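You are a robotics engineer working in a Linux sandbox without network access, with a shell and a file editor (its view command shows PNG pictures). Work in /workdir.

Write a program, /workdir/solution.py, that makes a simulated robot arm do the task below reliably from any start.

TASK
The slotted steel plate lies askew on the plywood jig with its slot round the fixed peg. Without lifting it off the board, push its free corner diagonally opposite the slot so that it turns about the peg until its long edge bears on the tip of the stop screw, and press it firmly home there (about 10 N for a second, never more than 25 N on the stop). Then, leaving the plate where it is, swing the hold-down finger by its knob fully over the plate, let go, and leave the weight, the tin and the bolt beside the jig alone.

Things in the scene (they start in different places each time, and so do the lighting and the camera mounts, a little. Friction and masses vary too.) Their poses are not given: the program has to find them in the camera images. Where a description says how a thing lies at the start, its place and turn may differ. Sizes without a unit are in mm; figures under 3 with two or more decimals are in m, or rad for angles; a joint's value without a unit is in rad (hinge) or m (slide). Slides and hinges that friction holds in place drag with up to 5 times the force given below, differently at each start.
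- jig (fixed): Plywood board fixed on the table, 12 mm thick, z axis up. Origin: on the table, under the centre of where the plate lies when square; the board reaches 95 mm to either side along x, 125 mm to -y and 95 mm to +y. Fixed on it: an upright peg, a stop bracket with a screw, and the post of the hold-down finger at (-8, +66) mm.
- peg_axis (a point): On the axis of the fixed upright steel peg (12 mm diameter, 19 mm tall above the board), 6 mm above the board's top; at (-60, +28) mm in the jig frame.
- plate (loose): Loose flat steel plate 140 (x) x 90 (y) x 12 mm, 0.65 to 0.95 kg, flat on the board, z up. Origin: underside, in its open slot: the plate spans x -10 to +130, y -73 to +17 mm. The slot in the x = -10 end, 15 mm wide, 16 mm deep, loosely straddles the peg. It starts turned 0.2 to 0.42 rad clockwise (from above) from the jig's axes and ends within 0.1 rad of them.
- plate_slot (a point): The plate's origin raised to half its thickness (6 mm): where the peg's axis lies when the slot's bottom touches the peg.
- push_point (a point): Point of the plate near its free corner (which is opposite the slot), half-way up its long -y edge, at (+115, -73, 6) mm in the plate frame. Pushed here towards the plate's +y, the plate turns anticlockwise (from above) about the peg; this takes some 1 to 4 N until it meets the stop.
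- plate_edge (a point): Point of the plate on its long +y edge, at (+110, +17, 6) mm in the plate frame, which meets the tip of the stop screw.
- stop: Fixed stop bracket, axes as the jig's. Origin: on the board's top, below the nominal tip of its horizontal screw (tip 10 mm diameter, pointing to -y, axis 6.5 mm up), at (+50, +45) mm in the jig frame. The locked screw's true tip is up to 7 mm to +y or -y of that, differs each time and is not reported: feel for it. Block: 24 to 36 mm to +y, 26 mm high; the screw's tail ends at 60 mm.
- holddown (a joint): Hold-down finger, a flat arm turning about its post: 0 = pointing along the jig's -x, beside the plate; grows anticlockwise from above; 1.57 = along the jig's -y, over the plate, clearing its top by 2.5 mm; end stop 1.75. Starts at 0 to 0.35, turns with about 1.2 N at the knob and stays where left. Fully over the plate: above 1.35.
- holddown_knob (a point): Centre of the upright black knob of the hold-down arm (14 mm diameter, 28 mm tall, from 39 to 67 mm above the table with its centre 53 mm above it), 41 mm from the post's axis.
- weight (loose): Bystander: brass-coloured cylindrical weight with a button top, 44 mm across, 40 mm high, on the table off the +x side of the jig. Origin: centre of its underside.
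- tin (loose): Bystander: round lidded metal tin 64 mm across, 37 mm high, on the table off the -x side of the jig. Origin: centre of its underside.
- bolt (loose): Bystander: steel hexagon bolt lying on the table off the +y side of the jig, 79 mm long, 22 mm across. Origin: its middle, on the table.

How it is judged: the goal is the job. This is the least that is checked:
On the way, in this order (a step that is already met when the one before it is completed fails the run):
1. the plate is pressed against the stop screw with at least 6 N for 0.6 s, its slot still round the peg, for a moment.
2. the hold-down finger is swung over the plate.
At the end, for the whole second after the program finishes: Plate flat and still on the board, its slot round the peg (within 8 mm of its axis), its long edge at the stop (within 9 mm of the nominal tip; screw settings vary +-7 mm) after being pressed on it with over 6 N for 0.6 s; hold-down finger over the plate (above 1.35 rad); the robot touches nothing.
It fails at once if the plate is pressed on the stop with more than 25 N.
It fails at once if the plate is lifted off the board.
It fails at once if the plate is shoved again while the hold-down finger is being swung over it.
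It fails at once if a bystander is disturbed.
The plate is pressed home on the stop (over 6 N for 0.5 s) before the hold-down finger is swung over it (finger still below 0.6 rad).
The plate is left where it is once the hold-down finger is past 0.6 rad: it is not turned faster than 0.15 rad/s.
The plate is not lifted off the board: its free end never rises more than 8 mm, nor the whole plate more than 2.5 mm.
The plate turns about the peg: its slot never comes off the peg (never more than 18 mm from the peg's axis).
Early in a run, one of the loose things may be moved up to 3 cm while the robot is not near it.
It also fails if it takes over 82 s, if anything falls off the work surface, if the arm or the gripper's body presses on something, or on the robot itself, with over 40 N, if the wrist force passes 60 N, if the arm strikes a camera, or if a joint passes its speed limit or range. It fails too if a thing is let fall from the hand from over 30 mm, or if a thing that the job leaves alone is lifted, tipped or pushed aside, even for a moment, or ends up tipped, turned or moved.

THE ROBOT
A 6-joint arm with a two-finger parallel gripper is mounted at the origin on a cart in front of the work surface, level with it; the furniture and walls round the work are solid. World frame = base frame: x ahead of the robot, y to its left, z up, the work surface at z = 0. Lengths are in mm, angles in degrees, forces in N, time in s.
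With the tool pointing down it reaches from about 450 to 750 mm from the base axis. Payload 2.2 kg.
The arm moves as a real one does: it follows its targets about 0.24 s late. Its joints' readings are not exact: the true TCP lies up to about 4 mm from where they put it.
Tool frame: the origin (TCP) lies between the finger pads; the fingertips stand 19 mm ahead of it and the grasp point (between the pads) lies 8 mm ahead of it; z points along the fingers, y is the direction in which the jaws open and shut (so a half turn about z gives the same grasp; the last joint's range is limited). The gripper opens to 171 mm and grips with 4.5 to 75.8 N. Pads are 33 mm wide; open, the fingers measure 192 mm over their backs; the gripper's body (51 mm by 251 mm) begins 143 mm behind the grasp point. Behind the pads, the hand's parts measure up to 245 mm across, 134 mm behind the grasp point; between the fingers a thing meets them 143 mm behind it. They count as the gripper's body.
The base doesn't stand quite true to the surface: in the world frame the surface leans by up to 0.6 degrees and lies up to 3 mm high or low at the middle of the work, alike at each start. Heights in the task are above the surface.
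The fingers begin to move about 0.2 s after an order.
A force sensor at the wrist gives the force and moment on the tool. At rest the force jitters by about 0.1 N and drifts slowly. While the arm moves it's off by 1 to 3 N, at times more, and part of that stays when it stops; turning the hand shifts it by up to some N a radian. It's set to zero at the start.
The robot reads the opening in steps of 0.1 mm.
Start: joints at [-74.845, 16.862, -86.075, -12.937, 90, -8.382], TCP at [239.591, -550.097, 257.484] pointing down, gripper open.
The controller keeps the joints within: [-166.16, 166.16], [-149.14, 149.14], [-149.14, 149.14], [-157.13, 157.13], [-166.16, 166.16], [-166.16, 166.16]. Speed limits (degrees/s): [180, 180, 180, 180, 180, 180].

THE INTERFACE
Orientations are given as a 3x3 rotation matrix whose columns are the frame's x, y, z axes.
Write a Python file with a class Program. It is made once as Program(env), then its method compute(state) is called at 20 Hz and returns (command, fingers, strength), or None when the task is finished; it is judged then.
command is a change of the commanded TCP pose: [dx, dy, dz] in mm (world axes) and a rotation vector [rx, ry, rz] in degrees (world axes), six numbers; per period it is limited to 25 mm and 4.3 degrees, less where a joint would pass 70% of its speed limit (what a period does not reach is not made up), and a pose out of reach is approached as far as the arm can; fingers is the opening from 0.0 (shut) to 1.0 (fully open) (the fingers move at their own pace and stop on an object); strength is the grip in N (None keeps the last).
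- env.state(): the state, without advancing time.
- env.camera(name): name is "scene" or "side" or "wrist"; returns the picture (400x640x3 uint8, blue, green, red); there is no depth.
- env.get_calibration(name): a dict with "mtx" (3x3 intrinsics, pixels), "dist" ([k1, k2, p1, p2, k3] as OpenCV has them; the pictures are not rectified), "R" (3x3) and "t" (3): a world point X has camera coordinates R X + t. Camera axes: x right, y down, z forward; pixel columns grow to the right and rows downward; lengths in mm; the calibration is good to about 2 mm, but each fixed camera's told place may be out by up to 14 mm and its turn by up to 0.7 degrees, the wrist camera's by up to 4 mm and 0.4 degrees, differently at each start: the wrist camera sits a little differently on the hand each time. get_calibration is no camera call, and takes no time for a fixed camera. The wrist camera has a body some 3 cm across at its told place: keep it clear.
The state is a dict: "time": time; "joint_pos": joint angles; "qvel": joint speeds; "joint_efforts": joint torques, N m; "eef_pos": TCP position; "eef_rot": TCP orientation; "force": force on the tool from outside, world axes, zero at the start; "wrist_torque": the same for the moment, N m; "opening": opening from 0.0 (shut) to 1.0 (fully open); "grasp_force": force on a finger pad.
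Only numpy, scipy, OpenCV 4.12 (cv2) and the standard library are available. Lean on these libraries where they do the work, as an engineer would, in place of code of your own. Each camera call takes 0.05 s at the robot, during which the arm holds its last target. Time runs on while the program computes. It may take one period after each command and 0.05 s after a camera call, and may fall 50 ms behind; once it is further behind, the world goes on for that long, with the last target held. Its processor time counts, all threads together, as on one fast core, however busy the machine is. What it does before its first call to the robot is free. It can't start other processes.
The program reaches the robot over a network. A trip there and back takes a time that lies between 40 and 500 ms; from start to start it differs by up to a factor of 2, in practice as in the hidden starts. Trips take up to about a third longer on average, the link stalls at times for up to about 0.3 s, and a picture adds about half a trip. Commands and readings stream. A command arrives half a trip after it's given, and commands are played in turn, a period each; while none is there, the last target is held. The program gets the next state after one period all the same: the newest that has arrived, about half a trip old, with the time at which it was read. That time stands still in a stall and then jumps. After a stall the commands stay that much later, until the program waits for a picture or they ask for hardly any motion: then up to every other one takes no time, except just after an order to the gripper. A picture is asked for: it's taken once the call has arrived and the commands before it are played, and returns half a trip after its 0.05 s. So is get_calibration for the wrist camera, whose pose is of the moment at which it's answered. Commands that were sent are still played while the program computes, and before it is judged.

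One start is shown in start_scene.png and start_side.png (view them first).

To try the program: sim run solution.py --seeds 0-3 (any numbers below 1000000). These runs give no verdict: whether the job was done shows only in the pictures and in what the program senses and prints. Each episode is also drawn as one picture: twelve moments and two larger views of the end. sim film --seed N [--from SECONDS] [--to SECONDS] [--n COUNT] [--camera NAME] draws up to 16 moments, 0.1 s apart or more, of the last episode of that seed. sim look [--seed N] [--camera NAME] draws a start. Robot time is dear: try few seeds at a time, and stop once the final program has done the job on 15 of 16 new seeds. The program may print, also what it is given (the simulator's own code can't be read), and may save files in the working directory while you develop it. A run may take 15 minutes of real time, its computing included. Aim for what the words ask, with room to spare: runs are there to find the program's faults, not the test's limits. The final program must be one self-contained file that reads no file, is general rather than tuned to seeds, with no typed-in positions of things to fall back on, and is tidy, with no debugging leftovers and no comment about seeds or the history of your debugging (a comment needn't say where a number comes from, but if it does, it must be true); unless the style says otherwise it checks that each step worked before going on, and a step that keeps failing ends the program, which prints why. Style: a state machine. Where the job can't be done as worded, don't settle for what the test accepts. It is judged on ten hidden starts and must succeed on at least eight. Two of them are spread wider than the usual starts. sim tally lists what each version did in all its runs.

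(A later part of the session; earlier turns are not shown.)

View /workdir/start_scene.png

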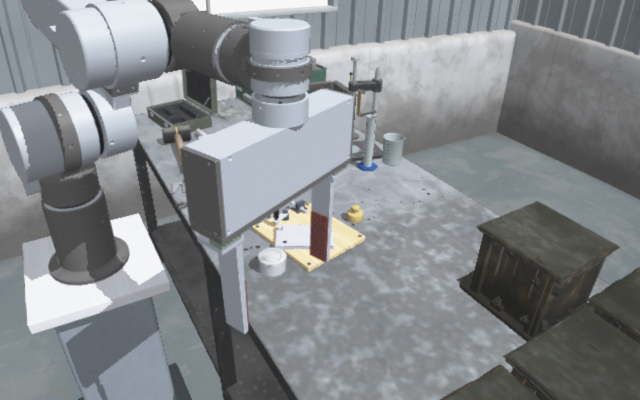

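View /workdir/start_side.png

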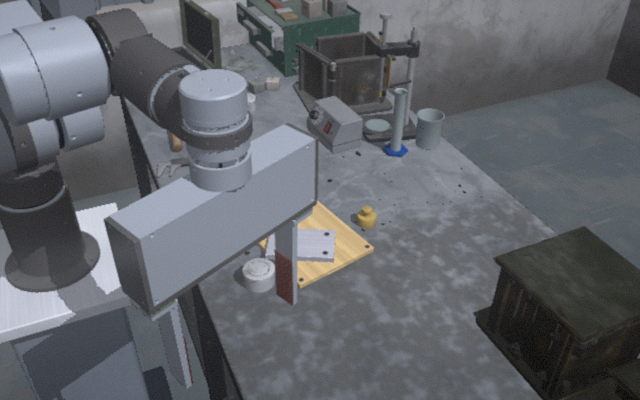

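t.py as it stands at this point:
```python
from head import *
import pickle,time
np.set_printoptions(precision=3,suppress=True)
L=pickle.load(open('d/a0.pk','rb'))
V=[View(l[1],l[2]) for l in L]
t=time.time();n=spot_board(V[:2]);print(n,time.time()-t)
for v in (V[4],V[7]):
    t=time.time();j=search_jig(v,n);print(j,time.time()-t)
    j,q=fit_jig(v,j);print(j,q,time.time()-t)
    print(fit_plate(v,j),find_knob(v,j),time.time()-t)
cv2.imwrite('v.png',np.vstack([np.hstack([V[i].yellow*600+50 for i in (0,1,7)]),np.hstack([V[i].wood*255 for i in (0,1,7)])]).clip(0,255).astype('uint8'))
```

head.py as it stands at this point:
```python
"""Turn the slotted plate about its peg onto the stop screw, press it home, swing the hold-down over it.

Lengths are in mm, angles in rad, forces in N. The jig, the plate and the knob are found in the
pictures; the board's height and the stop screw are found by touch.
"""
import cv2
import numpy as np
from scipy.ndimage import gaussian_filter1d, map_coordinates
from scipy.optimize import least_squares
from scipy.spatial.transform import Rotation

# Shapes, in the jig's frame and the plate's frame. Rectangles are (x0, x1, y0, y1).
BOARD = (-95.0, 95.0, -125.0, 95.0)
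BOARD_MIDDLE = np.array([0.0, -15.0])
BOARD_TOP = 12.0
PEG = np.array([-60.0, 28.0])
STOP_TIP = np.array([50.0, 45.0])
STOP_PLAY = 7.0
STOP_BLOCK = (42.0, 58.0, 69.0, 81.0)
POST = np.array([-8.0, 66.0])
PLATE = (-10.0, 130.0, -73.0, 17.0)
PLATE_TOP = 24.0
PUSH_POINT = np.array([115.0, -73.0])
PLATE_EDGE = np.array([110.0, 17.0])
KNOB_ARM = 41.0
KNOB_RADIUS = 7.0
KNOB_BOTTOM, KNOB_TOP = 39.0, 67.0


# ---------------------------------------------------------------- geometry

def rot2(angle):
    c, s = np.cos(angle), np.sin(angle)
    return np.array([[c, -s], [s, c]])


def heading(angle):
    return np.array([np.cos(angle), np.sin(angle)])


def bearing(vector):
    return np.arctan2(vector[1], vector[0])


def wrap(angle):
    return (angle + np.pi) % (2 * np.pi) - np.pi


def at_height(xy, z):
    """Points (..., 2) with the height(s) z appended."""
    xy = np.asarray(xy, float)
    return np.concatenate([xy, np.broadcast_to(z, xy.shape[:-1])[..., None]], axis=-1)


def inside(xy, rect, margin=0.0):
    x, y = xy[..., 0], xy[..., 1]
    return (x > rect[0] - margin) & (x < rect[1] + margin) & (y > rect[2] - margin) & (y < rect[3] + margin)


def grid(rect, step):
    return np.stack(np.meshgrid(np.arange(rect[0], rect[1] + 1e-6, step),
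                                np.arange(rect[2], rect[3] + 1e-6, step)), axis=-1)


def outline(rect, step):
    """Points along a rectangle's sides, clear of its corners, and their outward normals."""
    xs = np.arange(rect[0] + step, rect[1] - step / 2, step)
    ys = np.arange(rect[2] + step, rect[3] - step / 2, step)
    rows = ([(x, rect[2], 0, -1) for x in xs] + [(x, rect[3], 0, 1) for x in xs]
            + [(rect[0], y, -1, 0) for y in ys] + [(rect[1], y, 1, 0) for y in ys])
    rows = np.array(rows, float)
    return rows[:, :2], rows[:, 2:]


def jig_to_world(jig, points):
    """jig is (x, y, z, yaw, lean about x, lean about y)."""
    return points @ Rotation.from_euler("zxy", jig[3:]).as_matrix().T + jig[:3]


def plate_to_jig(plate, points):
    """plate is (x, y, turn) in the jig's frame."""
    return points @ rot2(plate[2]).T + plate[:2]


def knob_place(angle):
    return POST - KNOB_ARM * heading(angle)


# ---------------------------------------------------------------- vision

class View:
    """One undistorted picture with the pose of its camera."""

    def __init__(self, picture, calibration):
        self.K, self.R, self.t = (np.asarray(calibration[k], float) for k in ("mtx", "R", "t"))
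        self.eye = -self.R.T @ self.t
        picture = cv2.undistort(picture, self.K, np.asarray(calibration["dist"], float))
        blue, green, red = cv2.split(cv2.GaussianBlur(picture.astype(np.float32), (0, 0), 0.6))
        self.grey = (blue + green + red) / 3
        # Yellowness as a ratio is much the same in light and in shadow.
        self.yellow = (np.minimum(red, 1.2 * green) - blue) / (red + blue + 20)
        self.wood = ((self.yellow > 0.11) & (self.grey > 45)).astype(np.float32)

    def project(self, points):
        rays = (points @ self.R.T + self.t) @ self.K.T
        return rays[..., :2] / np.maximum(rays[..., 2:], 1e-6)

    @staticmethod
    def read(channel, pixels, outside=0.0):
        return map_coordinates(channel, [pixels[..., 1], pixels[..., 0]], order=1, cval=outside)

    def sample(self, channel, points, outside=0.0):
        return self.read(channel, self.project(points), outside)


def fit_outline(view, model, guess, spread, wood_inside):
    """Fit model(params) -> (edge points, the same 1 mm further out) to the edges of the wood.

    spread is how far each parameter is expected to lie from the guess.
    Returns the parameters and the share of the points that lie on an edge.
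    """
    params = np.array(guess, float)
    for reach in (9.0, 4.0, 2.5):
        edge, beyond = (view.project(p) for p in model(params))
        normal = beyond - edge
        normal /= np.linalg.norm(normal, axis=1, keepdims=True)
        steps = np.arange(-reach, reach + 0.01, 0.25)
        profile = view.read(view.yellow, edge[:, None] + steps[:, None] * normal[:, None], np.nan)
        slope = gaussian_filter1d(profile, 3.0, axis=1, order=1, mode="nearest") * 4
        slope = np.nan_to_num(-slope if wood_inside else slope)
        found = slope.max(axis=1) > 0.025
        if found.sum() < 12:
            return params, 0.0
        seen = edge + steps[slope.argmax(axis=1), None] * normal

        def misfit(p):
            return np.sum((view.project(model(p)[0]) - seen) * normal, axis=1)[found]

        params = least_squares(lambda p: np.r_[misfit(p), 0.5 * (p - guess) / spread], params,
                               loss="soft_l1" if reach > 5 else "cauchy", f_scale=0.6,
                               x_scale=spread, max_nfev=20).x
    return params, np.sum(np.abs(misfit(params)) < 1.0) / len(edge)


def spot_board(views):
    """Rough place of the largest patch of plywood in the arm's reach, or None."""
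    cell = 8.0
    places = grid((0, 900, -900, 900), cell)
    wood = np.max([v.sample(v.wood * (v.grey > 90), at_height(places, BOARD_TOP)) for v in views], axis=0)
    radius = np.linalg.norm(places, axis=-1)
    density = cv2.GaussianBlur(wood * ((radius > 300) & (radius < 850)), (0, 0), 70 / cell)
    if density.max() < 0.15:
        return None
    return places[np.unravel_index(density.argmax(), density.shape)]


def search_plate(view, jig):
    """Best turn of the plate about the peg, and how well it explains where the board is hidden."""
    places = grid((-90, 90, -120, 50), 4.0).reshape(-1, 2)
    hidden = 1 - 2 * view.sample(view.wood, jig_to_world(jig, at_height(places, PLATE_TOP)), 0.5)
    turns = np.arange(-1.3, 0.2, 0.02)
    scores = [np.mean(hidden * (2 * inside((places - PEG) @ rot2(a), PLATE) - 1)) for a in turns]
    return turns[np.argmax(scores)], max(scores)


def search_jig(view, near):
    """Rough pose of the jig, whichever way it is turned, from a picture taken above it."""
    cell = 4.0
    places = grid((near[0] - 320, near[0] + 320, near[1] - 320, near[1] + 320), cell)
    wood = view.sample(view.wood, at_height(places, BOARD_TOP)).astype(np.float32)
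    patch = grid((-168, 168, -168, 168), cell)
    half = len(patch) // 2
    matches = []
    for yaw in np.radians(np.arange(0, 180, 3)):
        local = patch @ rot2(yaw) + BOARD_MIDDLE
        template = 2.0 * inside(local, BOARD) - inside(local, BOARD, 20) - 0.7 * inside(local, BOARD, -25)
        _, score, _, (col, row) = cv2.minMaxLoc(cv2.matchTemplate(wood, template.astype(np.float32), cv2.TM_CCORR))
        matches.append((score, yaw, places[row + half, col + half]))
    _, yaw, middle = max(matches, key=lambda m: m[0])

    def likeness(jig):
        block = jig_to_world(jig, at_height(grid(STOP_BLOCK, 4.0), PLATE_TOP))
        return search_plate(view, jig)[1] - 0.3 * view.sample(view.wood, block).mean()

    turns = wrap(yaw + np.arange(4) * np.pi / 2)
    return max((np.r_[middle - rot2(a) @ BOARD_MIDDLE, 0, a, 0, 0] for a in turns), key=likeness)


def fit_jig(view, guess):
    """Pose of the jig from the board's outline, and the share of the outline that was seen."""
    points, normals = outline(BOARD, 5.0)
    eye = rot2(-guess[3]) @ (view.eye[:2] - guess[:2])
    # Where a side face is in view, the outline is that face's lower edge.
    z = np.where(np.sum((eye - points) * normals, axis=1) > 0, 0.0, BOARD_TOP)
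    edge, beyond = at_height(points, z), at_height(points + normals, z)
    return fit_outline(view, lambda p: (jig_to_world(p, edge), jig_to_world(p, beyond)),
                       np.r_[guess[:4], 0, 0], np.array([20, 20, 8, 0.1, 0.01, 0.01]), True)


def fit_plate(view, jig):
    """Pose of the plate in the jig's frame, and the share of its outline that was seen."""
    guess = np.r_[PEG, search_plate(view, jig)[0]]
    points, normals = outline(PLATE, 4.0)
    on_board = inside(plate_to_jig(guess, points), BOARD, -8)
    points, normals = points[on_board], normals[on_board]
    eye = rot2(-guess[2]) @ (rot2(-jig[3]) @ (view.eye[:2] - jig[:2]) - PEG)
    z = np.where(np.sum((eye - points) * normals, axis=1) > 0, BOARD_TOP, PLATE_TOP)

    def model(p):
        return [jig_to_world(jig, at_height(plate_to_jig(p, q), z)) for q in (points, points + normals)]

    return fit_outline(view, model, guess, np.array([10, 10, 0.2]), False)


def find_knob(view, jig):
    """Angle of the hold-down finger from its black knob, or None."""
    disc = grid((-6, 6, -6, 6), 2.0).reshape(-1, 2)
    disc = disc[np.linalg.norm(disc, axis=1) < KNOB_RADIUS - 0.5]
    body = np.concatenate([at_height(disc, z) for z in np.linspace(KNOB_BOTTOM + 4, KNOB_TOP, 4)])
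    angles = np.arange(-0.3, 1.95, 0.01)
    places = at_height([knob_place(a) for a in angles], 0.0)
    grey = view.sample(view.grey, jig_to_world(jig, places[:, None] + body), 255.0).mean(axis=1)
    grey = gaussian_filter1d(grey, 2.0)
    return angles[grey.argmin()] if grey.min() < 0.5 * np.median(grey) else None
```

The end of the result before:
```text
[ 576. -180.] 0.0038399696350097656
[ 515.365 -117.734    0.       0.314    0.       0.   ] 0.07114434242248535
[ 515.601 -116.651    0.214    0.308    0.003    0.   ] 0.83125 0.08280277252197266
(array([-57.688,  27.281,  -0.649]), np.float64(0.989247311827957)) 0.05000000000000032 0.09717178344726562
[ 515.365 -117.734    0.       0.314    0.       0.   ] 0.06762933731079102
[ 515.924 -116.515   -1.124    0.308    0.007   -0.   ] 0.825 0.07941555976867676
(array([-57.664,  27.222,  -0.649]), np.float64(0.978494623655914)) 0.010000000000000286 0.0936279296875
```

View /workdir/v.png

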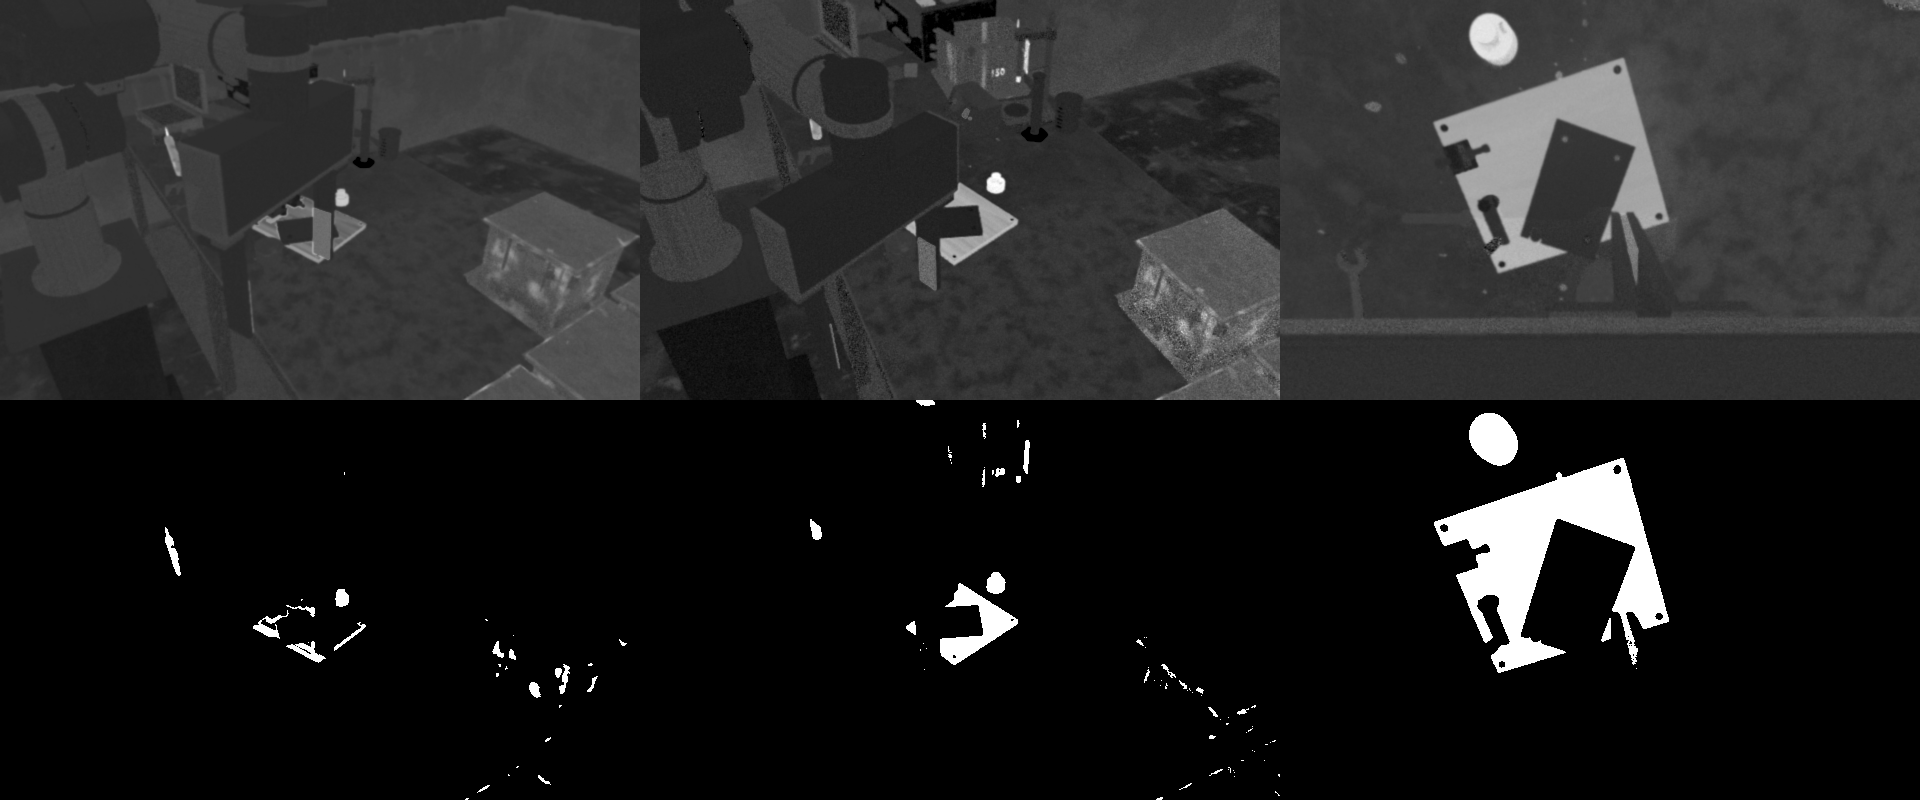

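```bash
cd /workdir; python3 - <<'E'
s=open('head.py').read()
s=s.replace("""        self.wood = ((self.yellow > 0.11) & (self.grey > 45)).astype(np.float32)
""","""        self.wood = ((self.yellow > np.median(self.yellow[::4, ::4]) + 0.06) & (self.grey > 40)).astype(np.float32)
""")
s=s.replace("""KNOB_BOTTOM, KNOB_TOP = 39.0, 67.0
""","""KNOB_BOTTOM, KNOB_TOP = 39.0, 67.0

# The robot.
PERIOD = 0.05
FINGERTIP = 19.0                            # ahead of the TCP
FINGER_CORNER = np.array([16.5, 10.5])      # of the shut fingers, seen from above: ahead, to the left
FULL_OPENING = 171.0
CAMERA_OFFSET = np.array([78.0, 21.0])      # of the wrist camera, seen from above: ahead, to the left

# The plan.
SURVEY_HEIGHT = 220.0       # TCP heights
LOOK_HEIGHT = 115.0
PUSH_YAW = np.radians(30)   # of the hand in the jig's frame: one corner of the fingers meets the plate
PUSH_CLEARANCE = 4.0        # fingertips above the board
STAND_OFF = 10.0
TOUCH_FORCE = 3.0
PRESS_FORCE = 10.0
PRESS_TIME = 1.2
KNOB_GOAL = 1.57
TRIES = 3
""")
open('head.py','w').write(s)
E
cat > tail.py <<'E'


# ---------------------------------------------------------------- the state machine

class StepFailed(Exception):
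    """A step did not work; the machine goes on at state `resume`, or ends if there is none."""

    def __init__(self, why, resume=None):
        super().__init__(why)
        self.resume = resume


def pointing_down(yaw):
    c, s = np.cos(yaw), np.sin(yaw)
    return np.array([[c, s, 0], [s, -c, 0], [0, 0, -1.0]])


class Program:
    """Each state is a generator that yields one command a period and returns the next state."""

    def __init__(self, env):
        self.env = env
        self.state = env.state()
        self.pos = np.array(self.state["eef_pos"], float)
        self.rot = np.array(self.state["eef_rot"], float)
        self.yaw = bearing(self.rot[:, 0])
        self.fingers, self.strength = 0.0, 40.0
        self.forces = []
        self.machine = self.run(self.spot)

    def compute(self, state):
        self.state = state
        self.forces.append(np.array(state["force"], float))
        command = next(self.machine, None)
        return None if command is None else (command, self.fingers, self.strength)

    def run(self, step):
        failures = {}
        while step is not None:
            print(f"{self.state['time']:5.1f} s  {step.__name__}")
            try:
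                step = yield from step()
            except StepFailed as failure:
                name = step.__name__
                failures[name] = failures.get(name, 0) + 1
                print(f"{name} failed: {failure}")
                if failure.resume is None or failures[name] >= TRIES:
                    print(f"giving up at {name}: {failure}")
                    yield from self.rise()
                    return
                step = failure.resume
        print("done")

    # ------------------------------------------------------------ motion

    def command(self, pos, yaw=None):
        """The command that takes the target to pos, pointing down at yaw."""
        self.yaw = self.yaw if yaw is None else yaw
        rot = pointing_down(self.yaw)
        turn = Rotation.from_matrix(rot @ self.rot.T).as_rotvec(degrees=True)
        shift = pos - self.pos
        self.pos, self.rot = np.array(pos, float), rot
        return np.r_[shift, turn]

    def follow(self, path, seconds):
        """Run along path(u) -> (pos, yaw), u from 0 to 1, with eased ends."""
        count = max(int(np.ceil(seconds / PERIOD)), 4)
        speed = np.minimum(1, 4 * np.minimum(np.arange(1, count + 1), np.arange(count, 0, -1)) / count)
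        for u in np.cumsum(speed) / speed.sum():
            yield self.command(*path(u))

    def glide(self, pos, yaw=None, speed=180.0):
        start, start_yaw = self.pos, self.yaw
        turn = 0.0 if yaw is None else yaw - start_yaw
        seconds = max(np.linalg.norm(pos - start) / speed, abs(turn) / np.radians(58), 0.4)
        yield from self.follow(lambda u: (start + u * (pos - start), start_yaw + u * turn), seconds)

    def hold(self, seconds):
        end = self.state["time"] + seconds
        while self.state["time"] < end:
            yield np.zeros(6)

    def settle(self, seconds=0.45):
        """Wait until the readings show the arm at rest after all commands sent so far."""
        yield np.zeros(6)
        self.env.get_calibration("wrist")       # answered only once the queued commands are played
        self.state = self.env.state()
        yield from self.hold(seconds)
        end = self.state["time"] + 1.0
        while np.abs(self.state["qvel"]).max() > 0.5 and self.state["time"] < end:
            yield np.zeros(6)

    def rise(self):
        if self.pos[2] < LOOK_HEIGHT:
            yield from self.glide(np.r_[self.pos[:2], LOOK_HEIGHT], speed=100.0)

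    def force(self, count=3):
        return np.mean(self.forces[-count:], axis=0)

    def view(self, name):
        return View(self.env.camera(name), self.env.get_calibration(name))

    def place(self, xy, z):
        """World position of a point of the jig's frame."""
        return jig_to_world(self.jig, at_height(xy, z))

    def look_from(self, spot, yaw, height=LOOK_HEIGHT):
        """Bring the wrist camera above spot and return its view."""
        yield from self.rise()
        yield from self.glide(np.r_[spot - rot2(yaw) @ CAMERA_OFFSET, height], yaw)
        yield from self.settle()
        self.pos = np.array(self.state["eef_pos"], float)
        self.rot = np.array(self.state["eef_rot"], float)
        return self.view("wrist")

    def inspect(self, yaw):
        """Look down on the jig; return the view and the jig's pose as that view has it."""
        view = yield from self.look_from(self.place(BOARD_MIDDLE, 0.0)[:2], yaw)
        jig, seen = fit_jig(view, self.jig)
        print('jig',jig,seen)
        return view, jig, seen

    # ------------------------------------------------------------ states

    def spot(self):
        """Find the board roughly with the fixed cameras."""
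        yield from self.hold(0.1)
        self.rough = spot_board([self.view("scene"), self.view("side")])
        if self.rough is None:
            swing = 0.5
            yield from self.glide(np.r_[rot2(swing) @ self.pos[:2], self.pos[2]], self.yaw + swing)
            yield from self.settle()
            raise StepFailed("no plywood in sight", self.spot)
        return self.survey

    def survey(self):
        """Find the jig from high above, with the wrist camera."""
        view = yield from self.look_from(self.rough, bearing(self.rough) - np.radians(70), SURVEY_HEIGHT)
        self.jig, seen = fit_jig(view, search_jig(view, self.rough))
        print(self.rough,self.jig,seen)
        if seen < 0.4:
            raise StepFailed("the board's outline was not found", self.spot)
        return self.measure

    def measure(self):
        """Measure the jig with the hand turned two ways, which cancels the camera's offset on the hand."""
        yaws = bearing(self.jig) + np.radians([-70, 60])
        jigs = []
        for yaw in yaws:
            view, jig, seen = yield from self.inspect(yaw)
            if seen < 0.5:
                raise StepFailed("the board's outline was not found", self.spot)
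            jigs.append(jig)
        offset = np.linalg.solve(rot2(yaws[0]) - rot2(yaws[1]), jigs[0][:2] - jigs[1][:2])
        self.jig = np.mean(jigs, axis=0)
        self.jig[:2] = jigs[1][:2] - rot2(yaws[1]) @ offset
        self.plate, seen = fit_plate(view, jig)
        print('offset',offset,self.jig,self.plate,seen,find_knob(view,jig))
        if seen < 0.5:
            raise StepFailed("the plate was not found", self.spot)
        return self.touch_board

    def pusher(self, corner, clearance):
        """TCP position that puts the fingers' leading corner at a place above the board."""
        return self.place(corner - rot2(PUSH_YAW) @ FINGER_CORNER, BOARD_TOP + clearance + FINGERTIP)

    def touch_board(self):
        """Feel the board's height just behind the push point."""
        corner = plate_to_jig(self.plate, PUSH_POINT - [0, STAND_OFF])
        above = self.pusher(corner, 9.0)
        yield from self.glide(np.r_[above[:2], LOOK_HEIGHT - 20], self.jig[3] + PUSH_YAW)
        yield from self.glide(above, speed=60.0)
        yield from self.settle()
        rest = self.force()
        while (self.force(2) - rest)[2] < TOUCH_FORCE:
            if self.pos[2] < above[2] - 20:
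                raise StepFailed("the board was not felt", self.measure)
            yield self.command(self.pos - [0, 0, 2.5 * PERIOD])
        dz = self.state["eef_pos"][2] - self.pusher(corner, 0.0)[2]
        print('dz',dz)
        self.jig[2] += dz
        yield from self.glide(self.pusher(corner, PUSH_CLEARANCE))
        yield from self.settle()
        return self.turn_plate

    def turn_plate(self):
        self.rest = self.force()
        start = self.plate
        end = np.r_[PEG, -(STOP_PLAY + 4.0) / PLATE_EDGE[0]]
        yield from self.glide(self.pusher(plate_to_jig(start, PUSH_POINT), PUSH_CLEARANCE), speed=10.0)
        yield from self.follow(lambda u: (self.pusher(plate_to_jig(start + u * (end - start), PUSH_POINT), PUSH_CLEARANCE),),
                               (end[2] - start[2]) * np.linalg.norm(PUSH_POINT) / 15.0)
        yield from self.settle()
        v=self.view('wrist'); j,q=fit_jig(v,self.jig); print(j,q,fit_plate(v,j))
        d=np.r_[heading(self.jig[3]+np.pi/2),0]
        for i in range(400):
            if (self.force(2)-self.rest)@d>9: break
            yield self.command(self.pos+d*1.0*PERIOD)
        yield from self.hold(3)
        v=self.view('wrist'); j,q=fit_jig(v,self.jig); print(j,q,fit_plate(v,j))
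        yield from self.glide(self.pos-d*10,speed=15)
        view, jig, seen = yield from self.inspect(self.yaw)
        print(fit_plate(view,jig),find_knob(view,jig))
E
cat > dbg.py <<'E'

import pickle,os
np.set_printoptions(precision=3,suppress=True)
_P=Program
class Program(_P):
    def __init__(s,env):
        super().__init__(env); s.log=[]; s.pics=[]
        s.tag='%04d'%(int(abs(env.get_calibration('scene')['t'][0])*1000)%10000); print('tag',s.tag)
    def view(s,name):
        p,c=s.env.camera(name),s.env.get_calibration(name); s.pics.append((name,p,c,s.state['time'])); return View(p,c)
    def compute(s,st):
        r=super().compute(st)
        s.log.append(np.r_[st['time'],st['eef_pos'],s.pos,st['force'],st['opening'],st['grasp_force'],st['joint_pos'],st['qvel']])
        if r is None: pickle.dump((np.array(s.log),s.pics,getattr(s,'jig',None)),open(f'd/{s.tag}.pk','wb'))
        return r
E
cat > mk.sh <<'E'
cat head.py tail.py > solution.py; cat solution.py dbg.py > dev.py
E
cat > pl.py <<'E'
import pickle,sys,numpy as np,cv2
L,P,j=pickle.load(open(f'd/{sys.argv[1]}.pk','rb'))
t0,t1=(float(sys.argv[2]),float(sys.argv[3])) if len(sys.argv)>2 else (0,99)
L=L[(L[:,0]>=t0)&(L[:,0]<=t1)]; t=L[:,0]
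c,s=np.cos(j[3]),np.sin(j[3]);R=np.array([[c,-s,0],[s,c,0],[0,0,1]])
pan=[('pos',(L[:,1:4]-j[:3])@R),('cmd-pos',((L[:,4:7]-L[:,1:4])@R).clip(-6,6)),('F',L[:,7:10]@R)]
W,H=1500,330;out=[]
for n,Y in pan:
    im=np.full((H,W,3),255,'uint8');lo,hi=Y.min(),Y.max()
    X=lambda v:(50+(v-t[0])/(t[-1]-t[0])*(W-60));F=lambda v:H-15-(v-lo)/(hi-lo)*(H-30)
    st=[q for q in(.1,.2,.5,1,2,5,10,20,50,100) if (hi-lo)/q<14][0]
    for g in np.arange(np.ceil(lo/st)*st,hi,st): cv2.line(im,(50,int(F(g))),(W,int(F(g))),(220,)*3);cv2.putText(im,'%.1f'%g,(0,int(F(g))),0,.4,0)
    for g in np.arange(np.ceil(t[0]),t[-1],1 if t[-1]-t[0]<30 else 2): cv2.line(im,(int(X(g)),0),(int(X(g)),H),(220,)*3);cv2.putText(im,'%d'%g,(int(X(g)),H-2),0,.4,0)
    for k,col in enumerate([(0,0,255),(0,160,0),(255,0,0)]): cv2.polylines(im,[np.c_[X(t),F(Y[:,k])].astype('int32')],False,col,1,cv2.LINE_AA)
    cv2.putText(im,n,(60,15),0,.6,0);out.append(im)
cv2.imwrite('v.png',np.vstack(out))
E
python3 t.py; sh mk.sh; sim run dev.py --seeds 0
```

```text
[ 576. -140.] 0.004263401031494141
[ 515.365 -117.734    0.       0.314    0.       0.   ] 0.07858657836914062
[ 515.601 -116.651    0.214    0.308    0.003    0.   ] 0.83125 0.09520173072814941
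(array([-57.688,  27.281,  -0.649]), np.float64(0.989247311827957)) 0.05000000000000032 0.11258339881896973
[ 515.365 -117.734    0.       0.314    0.       0.   ] 0.07913827896118164
[ 515.924 -116.515   -1.124    0.308    0.007   -0.   ] 0.825 0.09278607368469238
(array([-57.664,  27.222,  -0.649]), np.float64(0.978494623655914)) 0.010000000000000286 0.10989189147949219
seed 0: ran (51.59 s, 0.09 s of it while the program computed)
  peaks (forces smoothed over 0.04 s; joint_speed as a share of its limit): {'wrist_N': 16.5, 'joint_speed': 0.46}
  printed:
    tag 5851
      0.0 s  spot
      0.1 s  survey
    [ 616. -180.] [ 606.172 -158.474    0.78    -0.344   -0.003    0.   ] 0.84375
      4.2 s  measure
    jig [ 605.409 -158.467   -0.845   -0.344    0.001   -0.002] 0.84375
    jig [ 604.024 -163.64    -0.763   -0.345    0.       0.005] 0.86875
    offset [-2.944 -0.24 ] [ 605.923 -161.376   -0.804   -0.345    0.001    0.001] [-55.905  27.147  -0.582] 0.9895833333333334 0.3700000000000006
      9.0 s  touch_board
    dz -2.1734778761287217
     17.5 s  turn_plate
    [ 603.905 -162.069   -0.646   -0.343    0.006    0.006] 0.69375 (array([-60.585,  27.964,  -0.113]), np.float64(0.9545454545454546))
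    [ 603.891 -162.094   -0.662   -0.344    0.008    0.005] 0.68125 (array([-60.677,  29.771,  -0.021]), np.float64(0.9090909090909091))
    jig [ 603.07  -162.148   -0.794   -0.344    0.005    0.004] 0.88125
    (array([-60.076,  29.546,  -0.021]), np.float64(0.9272727272727272)) 0.3700000000000006
    done
seed 0 drawn, picture: /workdir/pics/film_5_0.png
1 run
```

```bash
cd /workdir; python3 pl.py 5851 11 50
```

View /workdir/v.png

View /workdir/pics/film_5_0.png

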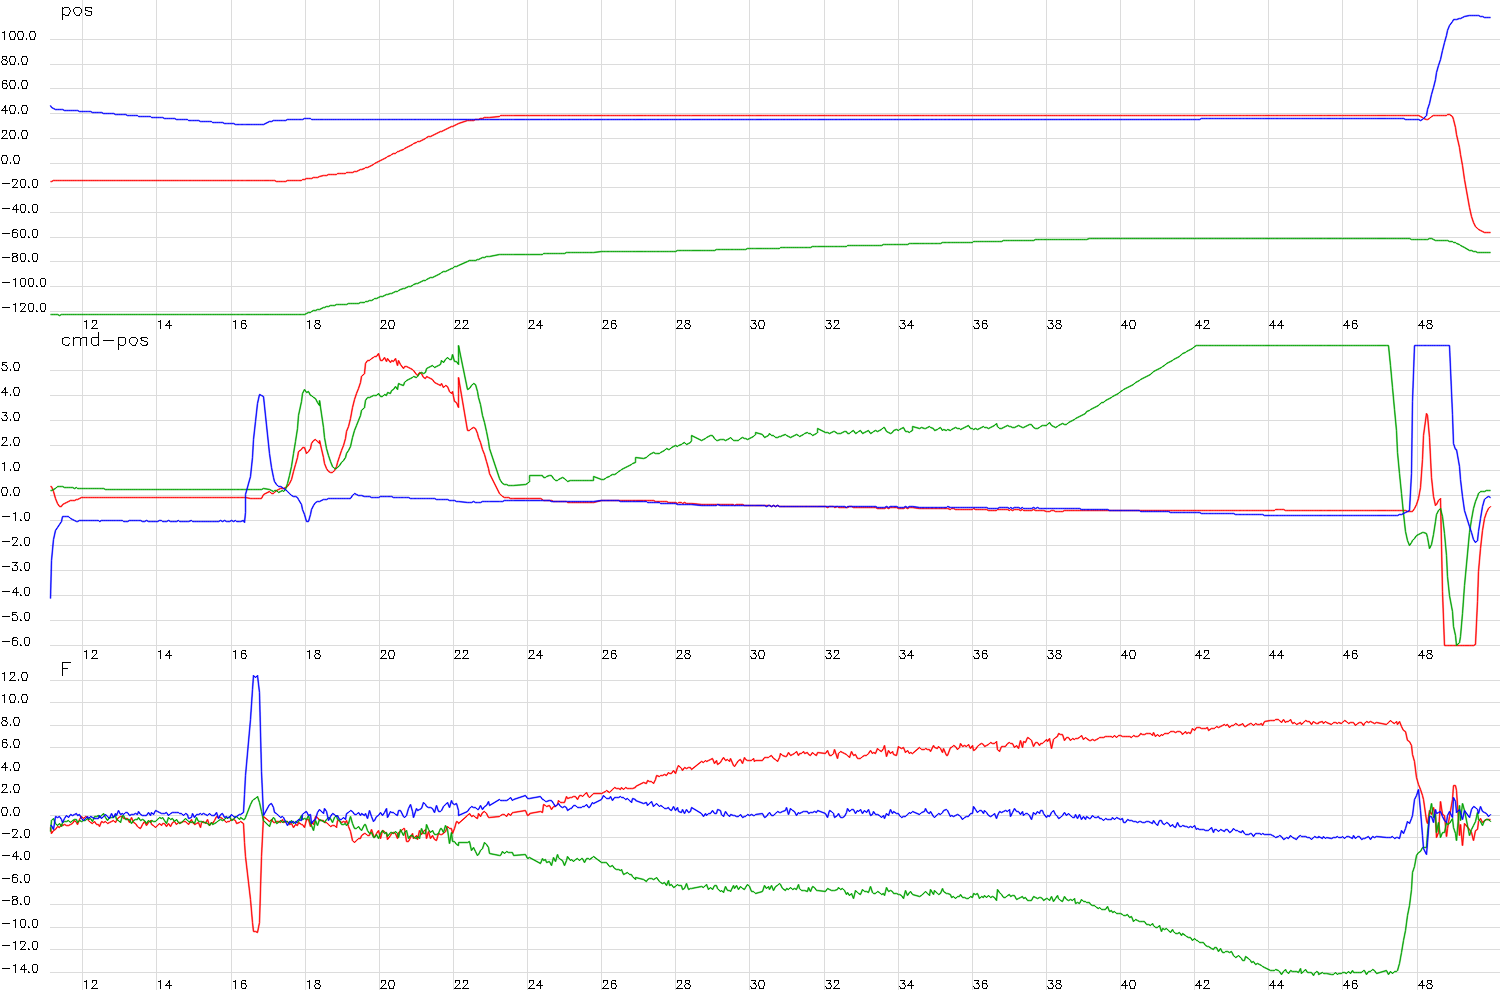

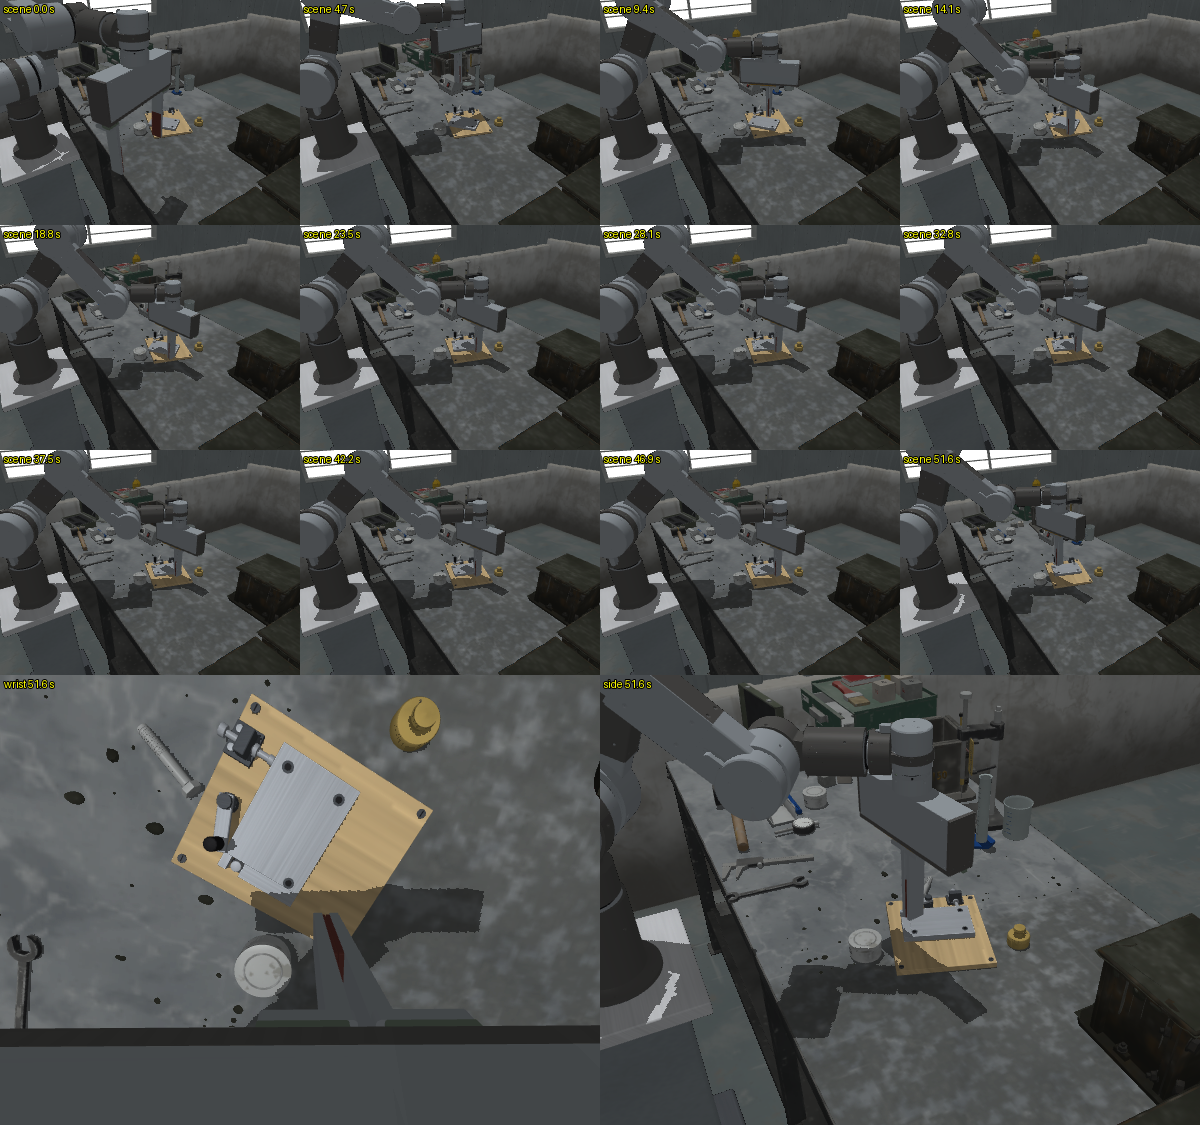

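```bash
cd /workdir; python3 - <<'E'
s=open('head.py').read()
a=s.index("# The plan."); b=s.index("# ---------------------------------------------------------------- geometry")
s=s[:a].rstrip()+"""
WRIST_TURN_LIMIT = np.radians(140)          # of the hand's yaw from straight out, short of the last joint's limit
# Force control, in mm/s per N: the arm is much stiffer towards its base than round it.
GAIN_RADIAL, GAIN_SIDEWAYS = 0.08, 0.55

# The plan.
SURVEY_HEIGHT = 220.0       # of the TCP
LOOK_HEIGHT = 115.0         # of the TCP
PUSH_YAW = np.radians(30)   # of the hand in the jig's frame: one corner of the fingers meets the plate
PUSH_CLEARANCE = 4.0        # of the fingertips above the board
STAND_OFF = 10.0            # of the fingers from the plate as they come down
STOP_MARGIN = 4.0           # the quick turn ends this far short of the longest screw setting
TURN_SPEED, FEEL_SPEED, TOUCH_SPEED = 18.0, 1.6, 2.5    # mm/s
TOUCH_FORCE = 4.0
CONTACT_FORCE = 6.0         # more than it takes to turn the plate
SEAT_FORCE = 2.5            # towards the peg, to keep the slot's bottom on it
PRESS_FORCE = 10.0
PRESS_TIME = 1.2            # s
KNOB_TIP_HEIGHT = 47.0      # of the fingertips, above the finger's arm and the bystanders
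KNOB_OPENING = 40.0
KNOB_GRIP = 8.0
KNOB_GOAL, KNOB_ENOUGH = 1.57, 1.43
TRIES = 3


"""+s[b:]
open('head.py','w').write(s)

s=open('tail.py').read()
s=s[:s.index("    def pusher(")]
s=s.replace("""        self.forces = []
""","""        self.forces = [np.array(self.state["force"], float)]
        self.fresh = True       # whether the state is newer than the last one; not so while the link stalls
        self.rough = None       # the board's place as the fixed cameras see it
        self.jig = None
        self.plate = None
        self.knob = None        # angle of the hold-down finger
        self.rest = None        # force reading with the fingers free
        self.friction = 0.0     # what turning the plate takes, as a force at the stop
""")
s=s.replace("""        self.state = state
        self.forces.append(np.array(state["force"], float))
""","""        self.fresh = state["time"] > self.state["time"]
        self.state = state
        if self.fresh:
            self.forces.append(np.array(state["force"], float))
""")
s=s.replace("""    def hold(self""","""    def creep(self, velocity):
        \"\"\"One period's motion by feel; none while there is no new reading.\"\"\"
        return self.command(self.pos + np.asarray(velocity) * PERIOD * self.fresh)

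    def hold(self""")
a=s.index("    def force(self"); b=s.index("    def view(")
s=s[:a]+'''    def move_fingers(self, opening, strength):
        """Order an opening and return the one at which the fingers come to rest."""
        self.fingers, self.strength = opening / FULL_OPENING, strength
        yield from self.settle()
        last = np.inf
        while abs(self.state["opening"] - last) * FULL_OPENING > 0.25:
            last = self.state["opening"]
            yield from self.hold(0.15)
        return last * FULL_OPENING

    # ------------------------------------------------------------ sensing

    def force(self, count=2):
        return np.mean(self.forces[-count:], axis=0)

'''+s[b:]
s=s.replace("""        print('jig',jig,seen)
        return view, jig, seen
""","""        if seen < 0.45:
            raise StepFailed("the board's outline was not found", resume)
        return view, jig

    def hand_in_jig(self):
        return rot2(-self.jig[3]) @ (self.state["eef_pos"][:2] - self.jig[:2])

    # ------------------------------------------------------------ pushing the plate

    def pusher(self, plate, clearance=PUSH_CLEARANCE):
        \"\"\"TCP position that puts the fingers' leading corner at the push point of a plate so placed.\"\"\"
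        corner = plate_to_jig(plate, PUSH_POINT)
        return self.place(corner - rot2(PUSH_YAW) @ FINGER_CORNER, BOARD_TOP + clearance + FINGERTIP)

    def behind_plate(self):
        return self.plate - [0, 0, STAND_OFF / PUSH_POINT[0]]

    def lever(self):
        \"\"\"From the peg to the fingers' leading corner, in the jig's frame.\"\"\"
        return self.hand_in_jig() + rot2(PUSH_YAW) @ FINGER_CORNER - PEG

    def push(self):
        \"\"\"Force of the fingers on the plate, in the jig's frame.\"\"\"
        return rot2(-self.jig[3]) @ (self.rest - self.force())[:2]

    def drive(self):
        \"\"\"The push's moment about the peg, as the force it comes to at the stop.\"\"\"
        lever, push = self.lever(), self.push()
        return (lever[0] * push[1] - lever[1] * push[0]) / PLATE_EDGE[0]

    def back_off(self):
        \"\"\"Take the load off the arm and get clear of the plate, so that rising cannot lift it.\"\"\"
        yield from self.glide(np.r_[self.state["eef_pos"][:2], self.pos[2]], speed=12.0)
        yield from self.glide(self.pos - np.r_[14.0 * heading(self.jig[3] + np.pi / 2), 0], speed=20.0)
        yield from self.settle(0.3)
""").replace("def inspect(self, yaw):","def inspect(self, yaw, resume):")
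s=s.replace("""            view, jig, seen = yield from self.inspect(yaw)
            if seen < 0.5:
                raise StepFailed("the board's outline was not found", self.spot)
""","""            view, jig = yield from self.inspect(yaw, self.spot)
""").replace("        print(self.rough,self.jig,seen)\n","")
s=s[:s.index("        print('offset'")]+'''        if seen < 0.5 or np.linalg.norm(offset) > 12:
            raise StepFailed("the pictures do not fit the jig and the plate", self.spot)
        return self.approach

    def approach(self):
        """Hover behind the push point and make sure that the plate still lies where it was seen."""
        expected = self.pusher(self.behind_plate())
        yield from self.rise()
        self.fingers, self.strength = 0.0, 40.0
        yield from self.glide(np.r_[expected[:2], LOOK_HEIGHT], self.jig[3] + PUSH_YAW)
        yield from self.settle()
        view = self.view("wrist")
        plate, seen = fit_plate(view, fit_jig(view, self.jig)[0])
        if seen < 0.4 or np.linalg.norm(self.pusher(plate) - self.pusher(self.plate)) > 4:
            raise StepFailed("the plate is not where it was seen", self.measure)
        if np.linalg.norm(self.plate[:2] - PEG) > 16:
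            raise StepFailed("the plate's slot is not round the peg")
        return self.touch_board

    def touch_board(self):
        """Feel the board's height just behind the push point."""
        board = self.pusher(self.behind_plate(), 0.0)
        yield from self.glide(board + [0, 0, 8.0], speed=70.0)
        yield from self.settle()
        rest = self.force(3)
        while (self.force() - rest)[2] < TOUCH_FORCE:
            if self.pos[2] < board[2] - 12:
                raise StepFailed("the board was not felt", self.measure)
            yield self.creep([0, 0, -TOUCH_SPEED])
        self.jig[2] += self.state["eef_pos"][2] - board[2]
        yield from self.glide(self.pusher(self.behind_plate()))
        yield from self.settle()
        self.rest = self.force(4)
        return self.turn_plate

    def turn_plate(self):
        """Push the plate round the peg to just short of the stop, drawing its slot onto the peg."""
        first, touch = self.behind_plate()[2], self.plate[2]
        last = min(-(STOP_PLAY + STOP_MARGIN) / PLATE_EDGE[0], first + 0.8 if touch < -0.1 else touch - 0.04)

        def path(u):
            turn = first + u * (last - first)
            seated = np.clip((turn - touch) / max(last - touch, 0.1), 0, 1)
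            return self.pusher(np.r_[self.plate[:2] + seated * (PEG - self.plate[:2]), turn]), None

        for command in self.follow(path, abs(last - first) * np.linalg.norm(PUSH_POINT) / TURN_SPEED):
            yield command
            if self.drive() > PRESS_FORCE:
                yield from self.back_off()
                raise StepFailed("the plate does not turn freely", self.measure)
        yield from self.settle(0.3)
        view = self.view("wrist")
        plate, seen = fit_plate(view, fit_jig(view, self.jig)[0])
        if seen > 0.4 and plate[2] < last - 0.08:
            yield from self.back_off()
            raise StepFailed("the plate did not follow the fingers", self.measure)
        return self.feel_stop

    def feel_stop(self):
        """Creep on round the peg until the stop screw is felt."""
        drives = []
        while self.drive() < CONTACT_FORCE:
            lever = self.lever()
            if lever[1] > PUSH_POINT[1] + STOP_PLAY + 8:
                yield from self.back_off()
                raise StepFailed("the stop was not felt", self.measure)
            outward = lever / np.linalg.norm(lever)
            seating = GAIN_RADIAL * (SEAT_FORCE + self.push() @ outward)
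            velocity = FEEL_SPEED * rot2(np.pi / 2) @ outward - seating * outward
            drives.append(self.drive())
            yield self.creep(np.r_[rot2(self.jig[3]) @ velocity, 0])
        self.friction = np.clip(np.median(drives or [0.0]), 1.0, 4.0)
        return self.press

    def press(self):
        """Press the plate home, square to its edge, and hold the force."""
        # At rest the board's friction may take anything from none to all of its share: allow for half.
        goal = PRESS_FORCE + self.friction / 2
        polar = rot2(bearing(self.pos))
        gain = polar @ np.diag([GAIN_RADIAL, GAIN_SIDEWAYS]) @ polar.T
        start = since = self.state["time"]
        while self.state["time"] - since < PRESS_TIME:
            if abs(self.drive() - goal) > 1.2:
                since = self.state["time"]
            if since - start > 12:
                yield from self.back_off()
                raise StepFailed("the pressing force did not settle", self.measure)
            lever, along = self.lever(), -1.0
            wanted = np.array([along, (goal * PLATE_EDGE[0] + lever[1] * along) / lever[0]])
            velocity = gain @ rot2(self.jig[3]) @ (wanted - self.push())
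            yield self.creep(np.r_[velocity / max(1, np.linalg.norm(velocity) / 3.0), 0])
        print(f"pressed with about {self.drive() - self.friction / 2:.1f} N")
        yield from self.back_off()
        return self.check_plate

    def check_plate(self):
        """See that the plate lies home, and find the knob."""
        view, jig = yield from self.inspect(self.yaw, self.check_plate)
        self.plate, seen = fit_plate(view, jig)
        self.knob = find_knob(view, jig)
        if seen < 0.4 or self.knob is None:
            self.yaw += 0.05
            raise StepFailed("the plate or the knob was not found", self.check_plate)
        slot = np.linalg.norm(self.plate[:2] - PEG)
        edge = plate_to_jig(self.plate, PLATE_EDGE)[1] - STOP_TIP[1]
        print(f"slot {slot:.1f} mm from the peg, edge {edge:+.1f} mm from the nominal tip")
        if slot > 6 or abs(edge) > STOP_PLAY + 2:
            raise StepFailed("the plate is not home", self.approach)
        return self.grip_knob

    def at_knob(self, angle):
        """TCP position and yaw for holding the knob, the jaws shutting along its way."""
        pos = self.place(knob_place(angle), KNOB_TIP_HEIGHT + FINGERTIP)
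        spare = bearing(self.jig) + WRIST_TURN_LIMIT - (self.jig[3] + KNOB_GOAL)
        return pos, self.jig[3] + angle + min(spare, 0.0)

    def grip_knob(self):
        pos, yaw = self.at_knob(self.knob)
        self.fingers = KNOB_OPENING / FULL_OPENING
        yield from self.glide(np.r_[pos[:2], LOOK_HEIGHT - 15], yaw)
        opening = yield from self.move_fingers(KNOB_OPENING, KNOB_GRIP)
        if opening < KNOB_OPENING - 5:
            raise StepFailed("the fingers did not open", self.check_finger)
        rest = self.force(3)
        for command in self.glide(pos, speed=25.0):
            yield command
            if (self.force() - rest)[2] > 2 * TOUCH_FORCE:
                raise StepFailed("the fingers came down on something", self.check_finger)
        yield from self.settle(0.2)
        opening = yield from self.move_fingers(0.0, KNOB_GRIP)
        if abs(opening - 2 * KNOB_RADIUS) > 4:
            yield from self.move_fingers(KNOB_OPENING, KNOB_GRIP)
            raise StepFailed(f"the fingers shut to {opening:.1f} mm, not on the knob", self.check_finger)
        return self.swing

    def swing(self):
        """Carry the knob round the post and let go."""
        rest = self.force(3)
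        for command in self.follow(lambda u: self.at_knob(self.knob + u * (KNOB_GOAL - self.knob)),
                                   abs(KNOB_GOAL - self.knob) / 0.4):
            yield command
            if np.linalg.norm(self.force() - rest) > 30:
                break
        yield from self.settle()
        opening = yield from self.move_fingers(KNOB_OPENING, KNOB_GRIP)
        if opening < KNOB_OPENING - 5:
            raise StepFailed("the fingers did not let go of the knob")
        return self.check_finger

    def check_finger(self):
        """See that the hold-down finger lies over the plate."""
        view, jig = yield from self.inspect(self.yaw, self.check_finger)
        self.knob = find_knob(view, jig)
        if self.knob is None:
            raise StepFailed("the knob was not found", self.check_finger)
        print(f"hold-down finger at {self.knob:.2f} rad")
        if self.knob < KNOB_ENOUGH:
            raise StepFailed("the hold-down finger is not over the plate", self.grip_knob)
        return None
'''
s=s.replace("""        last = min(-(STOP_PLAY + STOP_MARGIN) / PLATE_EDGE[0], first + 0.8 if touch < -0.1 else touch - 0.04)
""","""        last = max(-(STOP_PLAY + STOP_MARGIN) / PLATE_EDGE[0], touch - STOP_MARGIN / PLATE_EDGE[0])
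""").replace("            self.yaw += 0.05\n","")
open('tail.py','w').write(s)
E
cat > dbg.py <<'E'

import pickle,os
np.set_printoptions(precision=3,suppress=True)
_P=Program
def _w(f):
    def g(*a):
        r=f(*a); print('     ',f.__name__,r); return r
    return g
fit_jig,fit_plate,find_knob,spot_board=map(_w,(fit_jig,fit_plate,find_knob,spot_board))
class Program(_P):
    def __init__(s,env):
        super().__init__(env); s.log=[]; s.pics=[]; s.dr=[]
        s.tag='%04d'%(int(abs(env.get_calibration('scene')['t'][0])*1000)%10000); print('tag',s.tag)
    def view(s,name):
        p,c=s.env.camera(name),s.env.get_calibration(name); s.pics.append((name,p,c,s.state['time'])); return View(p,c)
    def drive(s):
        d=super().drive(); s.dr.append((s.state['time'],d,*s.push())); return d
    def compute(s,st):
        r=super().compute(st)
        s.log.append(np.r_[st['time'],st['eef_pos'],s.pos,st['force'],st['opening'],st['grasp_force'],st['joint_pos'],st['qvel']])
        if r is None:
            L=np.array(s.log); D=np.array(s.dr)
            print('jig',s.jig,'friction',s.friction,'max drive',D[:,1].max(),'last',D[-1],'stale',np.mean(np.diff(L[:,0])==0),'j',L[:,12:18].min(0),L[:,12:18].max(0))
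            pickle.dump((L,s.pics,s.jig),open(f'd/{s.tag}.pk','wb'))
        return r
E
sh mk.sh; sim run dev.py --seeds 1-2
```

```text
seed 1: ran (59.81 s, 0.09 s of it while the program computed)
  peaks (forces smoothed over 0.04 s; joint_speed as a share of its limit): {'wrist_N': 21.8, 'joint_speed': 0.47}
  printed:
    tag 7187
      0.0 s  spot
          spot_board [ 576. -140.]
      0.1 s  survey
          fit_jig (array([ 520.987, -116.659,    0.35 ,    0.308,    0.001,   -0.002]), np.float64(0.875))
      4.4 s  measure
          fit_jig (array([ 520.489, -116.757,   -1.458,    0.307,    0.   ,   -0.001]), np.float64(0.85))
          fit_jig (array([ 514.174, -119.352,   -1.207,    0.308,    0.001,    0.002]), np.float64(0.825))
          fit_plate (array([-57.444,  27.276,  -0.651]), np.float64(0.989247311827957))
      9.7 s  approach
          fit_jig (array([ 514.537, -119.296,   -1.   ,    0.308,    0.001,   -0.   ]), np.float64(0.8625))
          fit_plate (array([-57.606,  27.141,  -0.649]), np.float64(0.989247311827957))
     11.6 s  touch_board
     19.2 s  turn_plate
          fit_jig (array([ 514.643, -118.639,   -1.367,    0.309,   -0.002,    0.004]), np.float64(0.68125))
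          fit_plate (array([-61.04 ,  27.404,  -0.107]), np.float64(0.9545454545454546))
     24.6 s  feel_stop
     34.9 s  press
    pressed with about 9.6 N
     39.6 s  check_plate
          fit_jig (array([ 514.088, -119.302,   -1.242,    0.308,    0.001,    0.001]), np.float64(0.8875))
          fit_plate (array([-60.095,  27.544,  -0.002]), np.float64(0.9545454545454546))
          find_knob 0.020000000000000295
    slot 0.5 mm from the peg, edge -0.7 mm from the nominal tip
     41.9 s  grip_knob
     46.9 s  swing
     52.3 s  check_finger
          fit_jig (array([ 516.087, -122.944,   -1.273,    0.307,   -0.001,    0.   ]), np.float64(0.89375))
          find_knob None
    check_finger failed: the knob was not found
     54.3 s  check_finger
          fit_jig (array([ 516.023, -122.76 ,   -1.286,    0.308,   -0.   ,   -0.002]), np.float64(0.89375))
          find_knob None
    check_finger failed: the knob was not found
     55.8 s  check_finger
          fit_jig (array([ 516.17 , -122.793,   -1.173,    0.308,   -0.001,   -0.   ]), np.float64(0.9))
          find_knob None
    check_finger failed: the knob was not found
    giving up at check_finger: the knob was not found
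    jig [ 517.937 -119.527   -2.796    0.308    0.001    0.   ] friction 3.2399869093440135 max drive 11.411105410781591 last [37.858 11.194  0.303 10.463] stale 0.008662175168431183 j [ -74.851   -0.803 -135.372  -63.391   89.117 -135.609] [-15.912  40.893 -86.657 -12.621  90.181  67.748]
seed 2: ran (58.31 s, 0.09 s of it while the program computed)
  peaks (forces smoothed over 0.04 s; joint_speed as a share of its limit): {'wrist_N': 29.76, 'joint_speed': 0.47}
  printed:
    tag 9148
      0.0 s  spot
          spot_board [576. -84.]
      0.2 s  survey
          fit_jig (array([512.604, -25.073,   1.375,  -0.297,  -0.   ,  -0.001]), np.float64(0.7875))
      4.7 s  measure
          fit_jig (array([511.684, -25.046,  -1.652,  -0.297,   0.003,   0.001]), np.float64(0.8125))
          fit_jig (array([513.764, -31.502,  -1.433,  -0.297,  -0.001,  -0.003]), np.float64(0.85625))
          fit_plate (array([-56.469,  26.716,  -0.726]), np.float64(0.9120879120879121))
      9.8 s  approach
          fit_jig (array([511.746, -30.498,  -1.326,  -0.298,   0.005,  -0.003]), np.float64(0.85625))
          fit_plate (array([-56.375,  27.164,  -0.727]), np.float64(0.978021978021978))
     12.0 s  touch_board
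     19.3 s  turn_plate
          fit_jig (array([512.183, -28.779,  -2.177,  -0.296,  -0.002,   0.003]), np.float64(0.675))
          fit_plate (array([-60.668,  28.242,  -0.119]), np.float64(0.9636363636363636))
     25.2 s  feel_stop
     39.2 s  press
    pressed with about 10.4 N
     42.8 s  check_plate
          fit_jig (array([511.211, -29.929,  -1.483,  -0.298,  -0.004,  -0.003]), np.float64(0.8875))
          fit_plate (array([-59.985,  27.972,   0.025]), np.float64(0.9090909090909091))
          find_knob 0.29000000000000054
    slot 0.0 mm from the peg, edge +2.7 mm from the nominal tip
     45.1 s  grip_knob
     50.0 s  swing
     54.8 s  check_finger
          fit_jig (array([514.875, -31.707,  -1.455,  -0.297,   0.001,  -0.001]), np.float64(0.9))
          find_knob 1.5600000000000016
    hold-down finger at 1.56 rad
    done
    jig [514.229 -27.789  -2.419  -0.297   0.001  -0.001] friction 2.9172793159918236 max drive 11.830242844947087 last [41.183 11.822  1.122 10.327] stale 0.027410207939508508 j [ -74.85    -4.49  -135.498  -72.374   89.117  -96.151] [ -5.831  34.551 -86.658 -12.621  90.282  67.678]
seed 1 drawn, picture: /workdir/pics/film_7_1.png
seed 2 drawn, picture: /workdir/pics/film_7_2.png
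2 run
```

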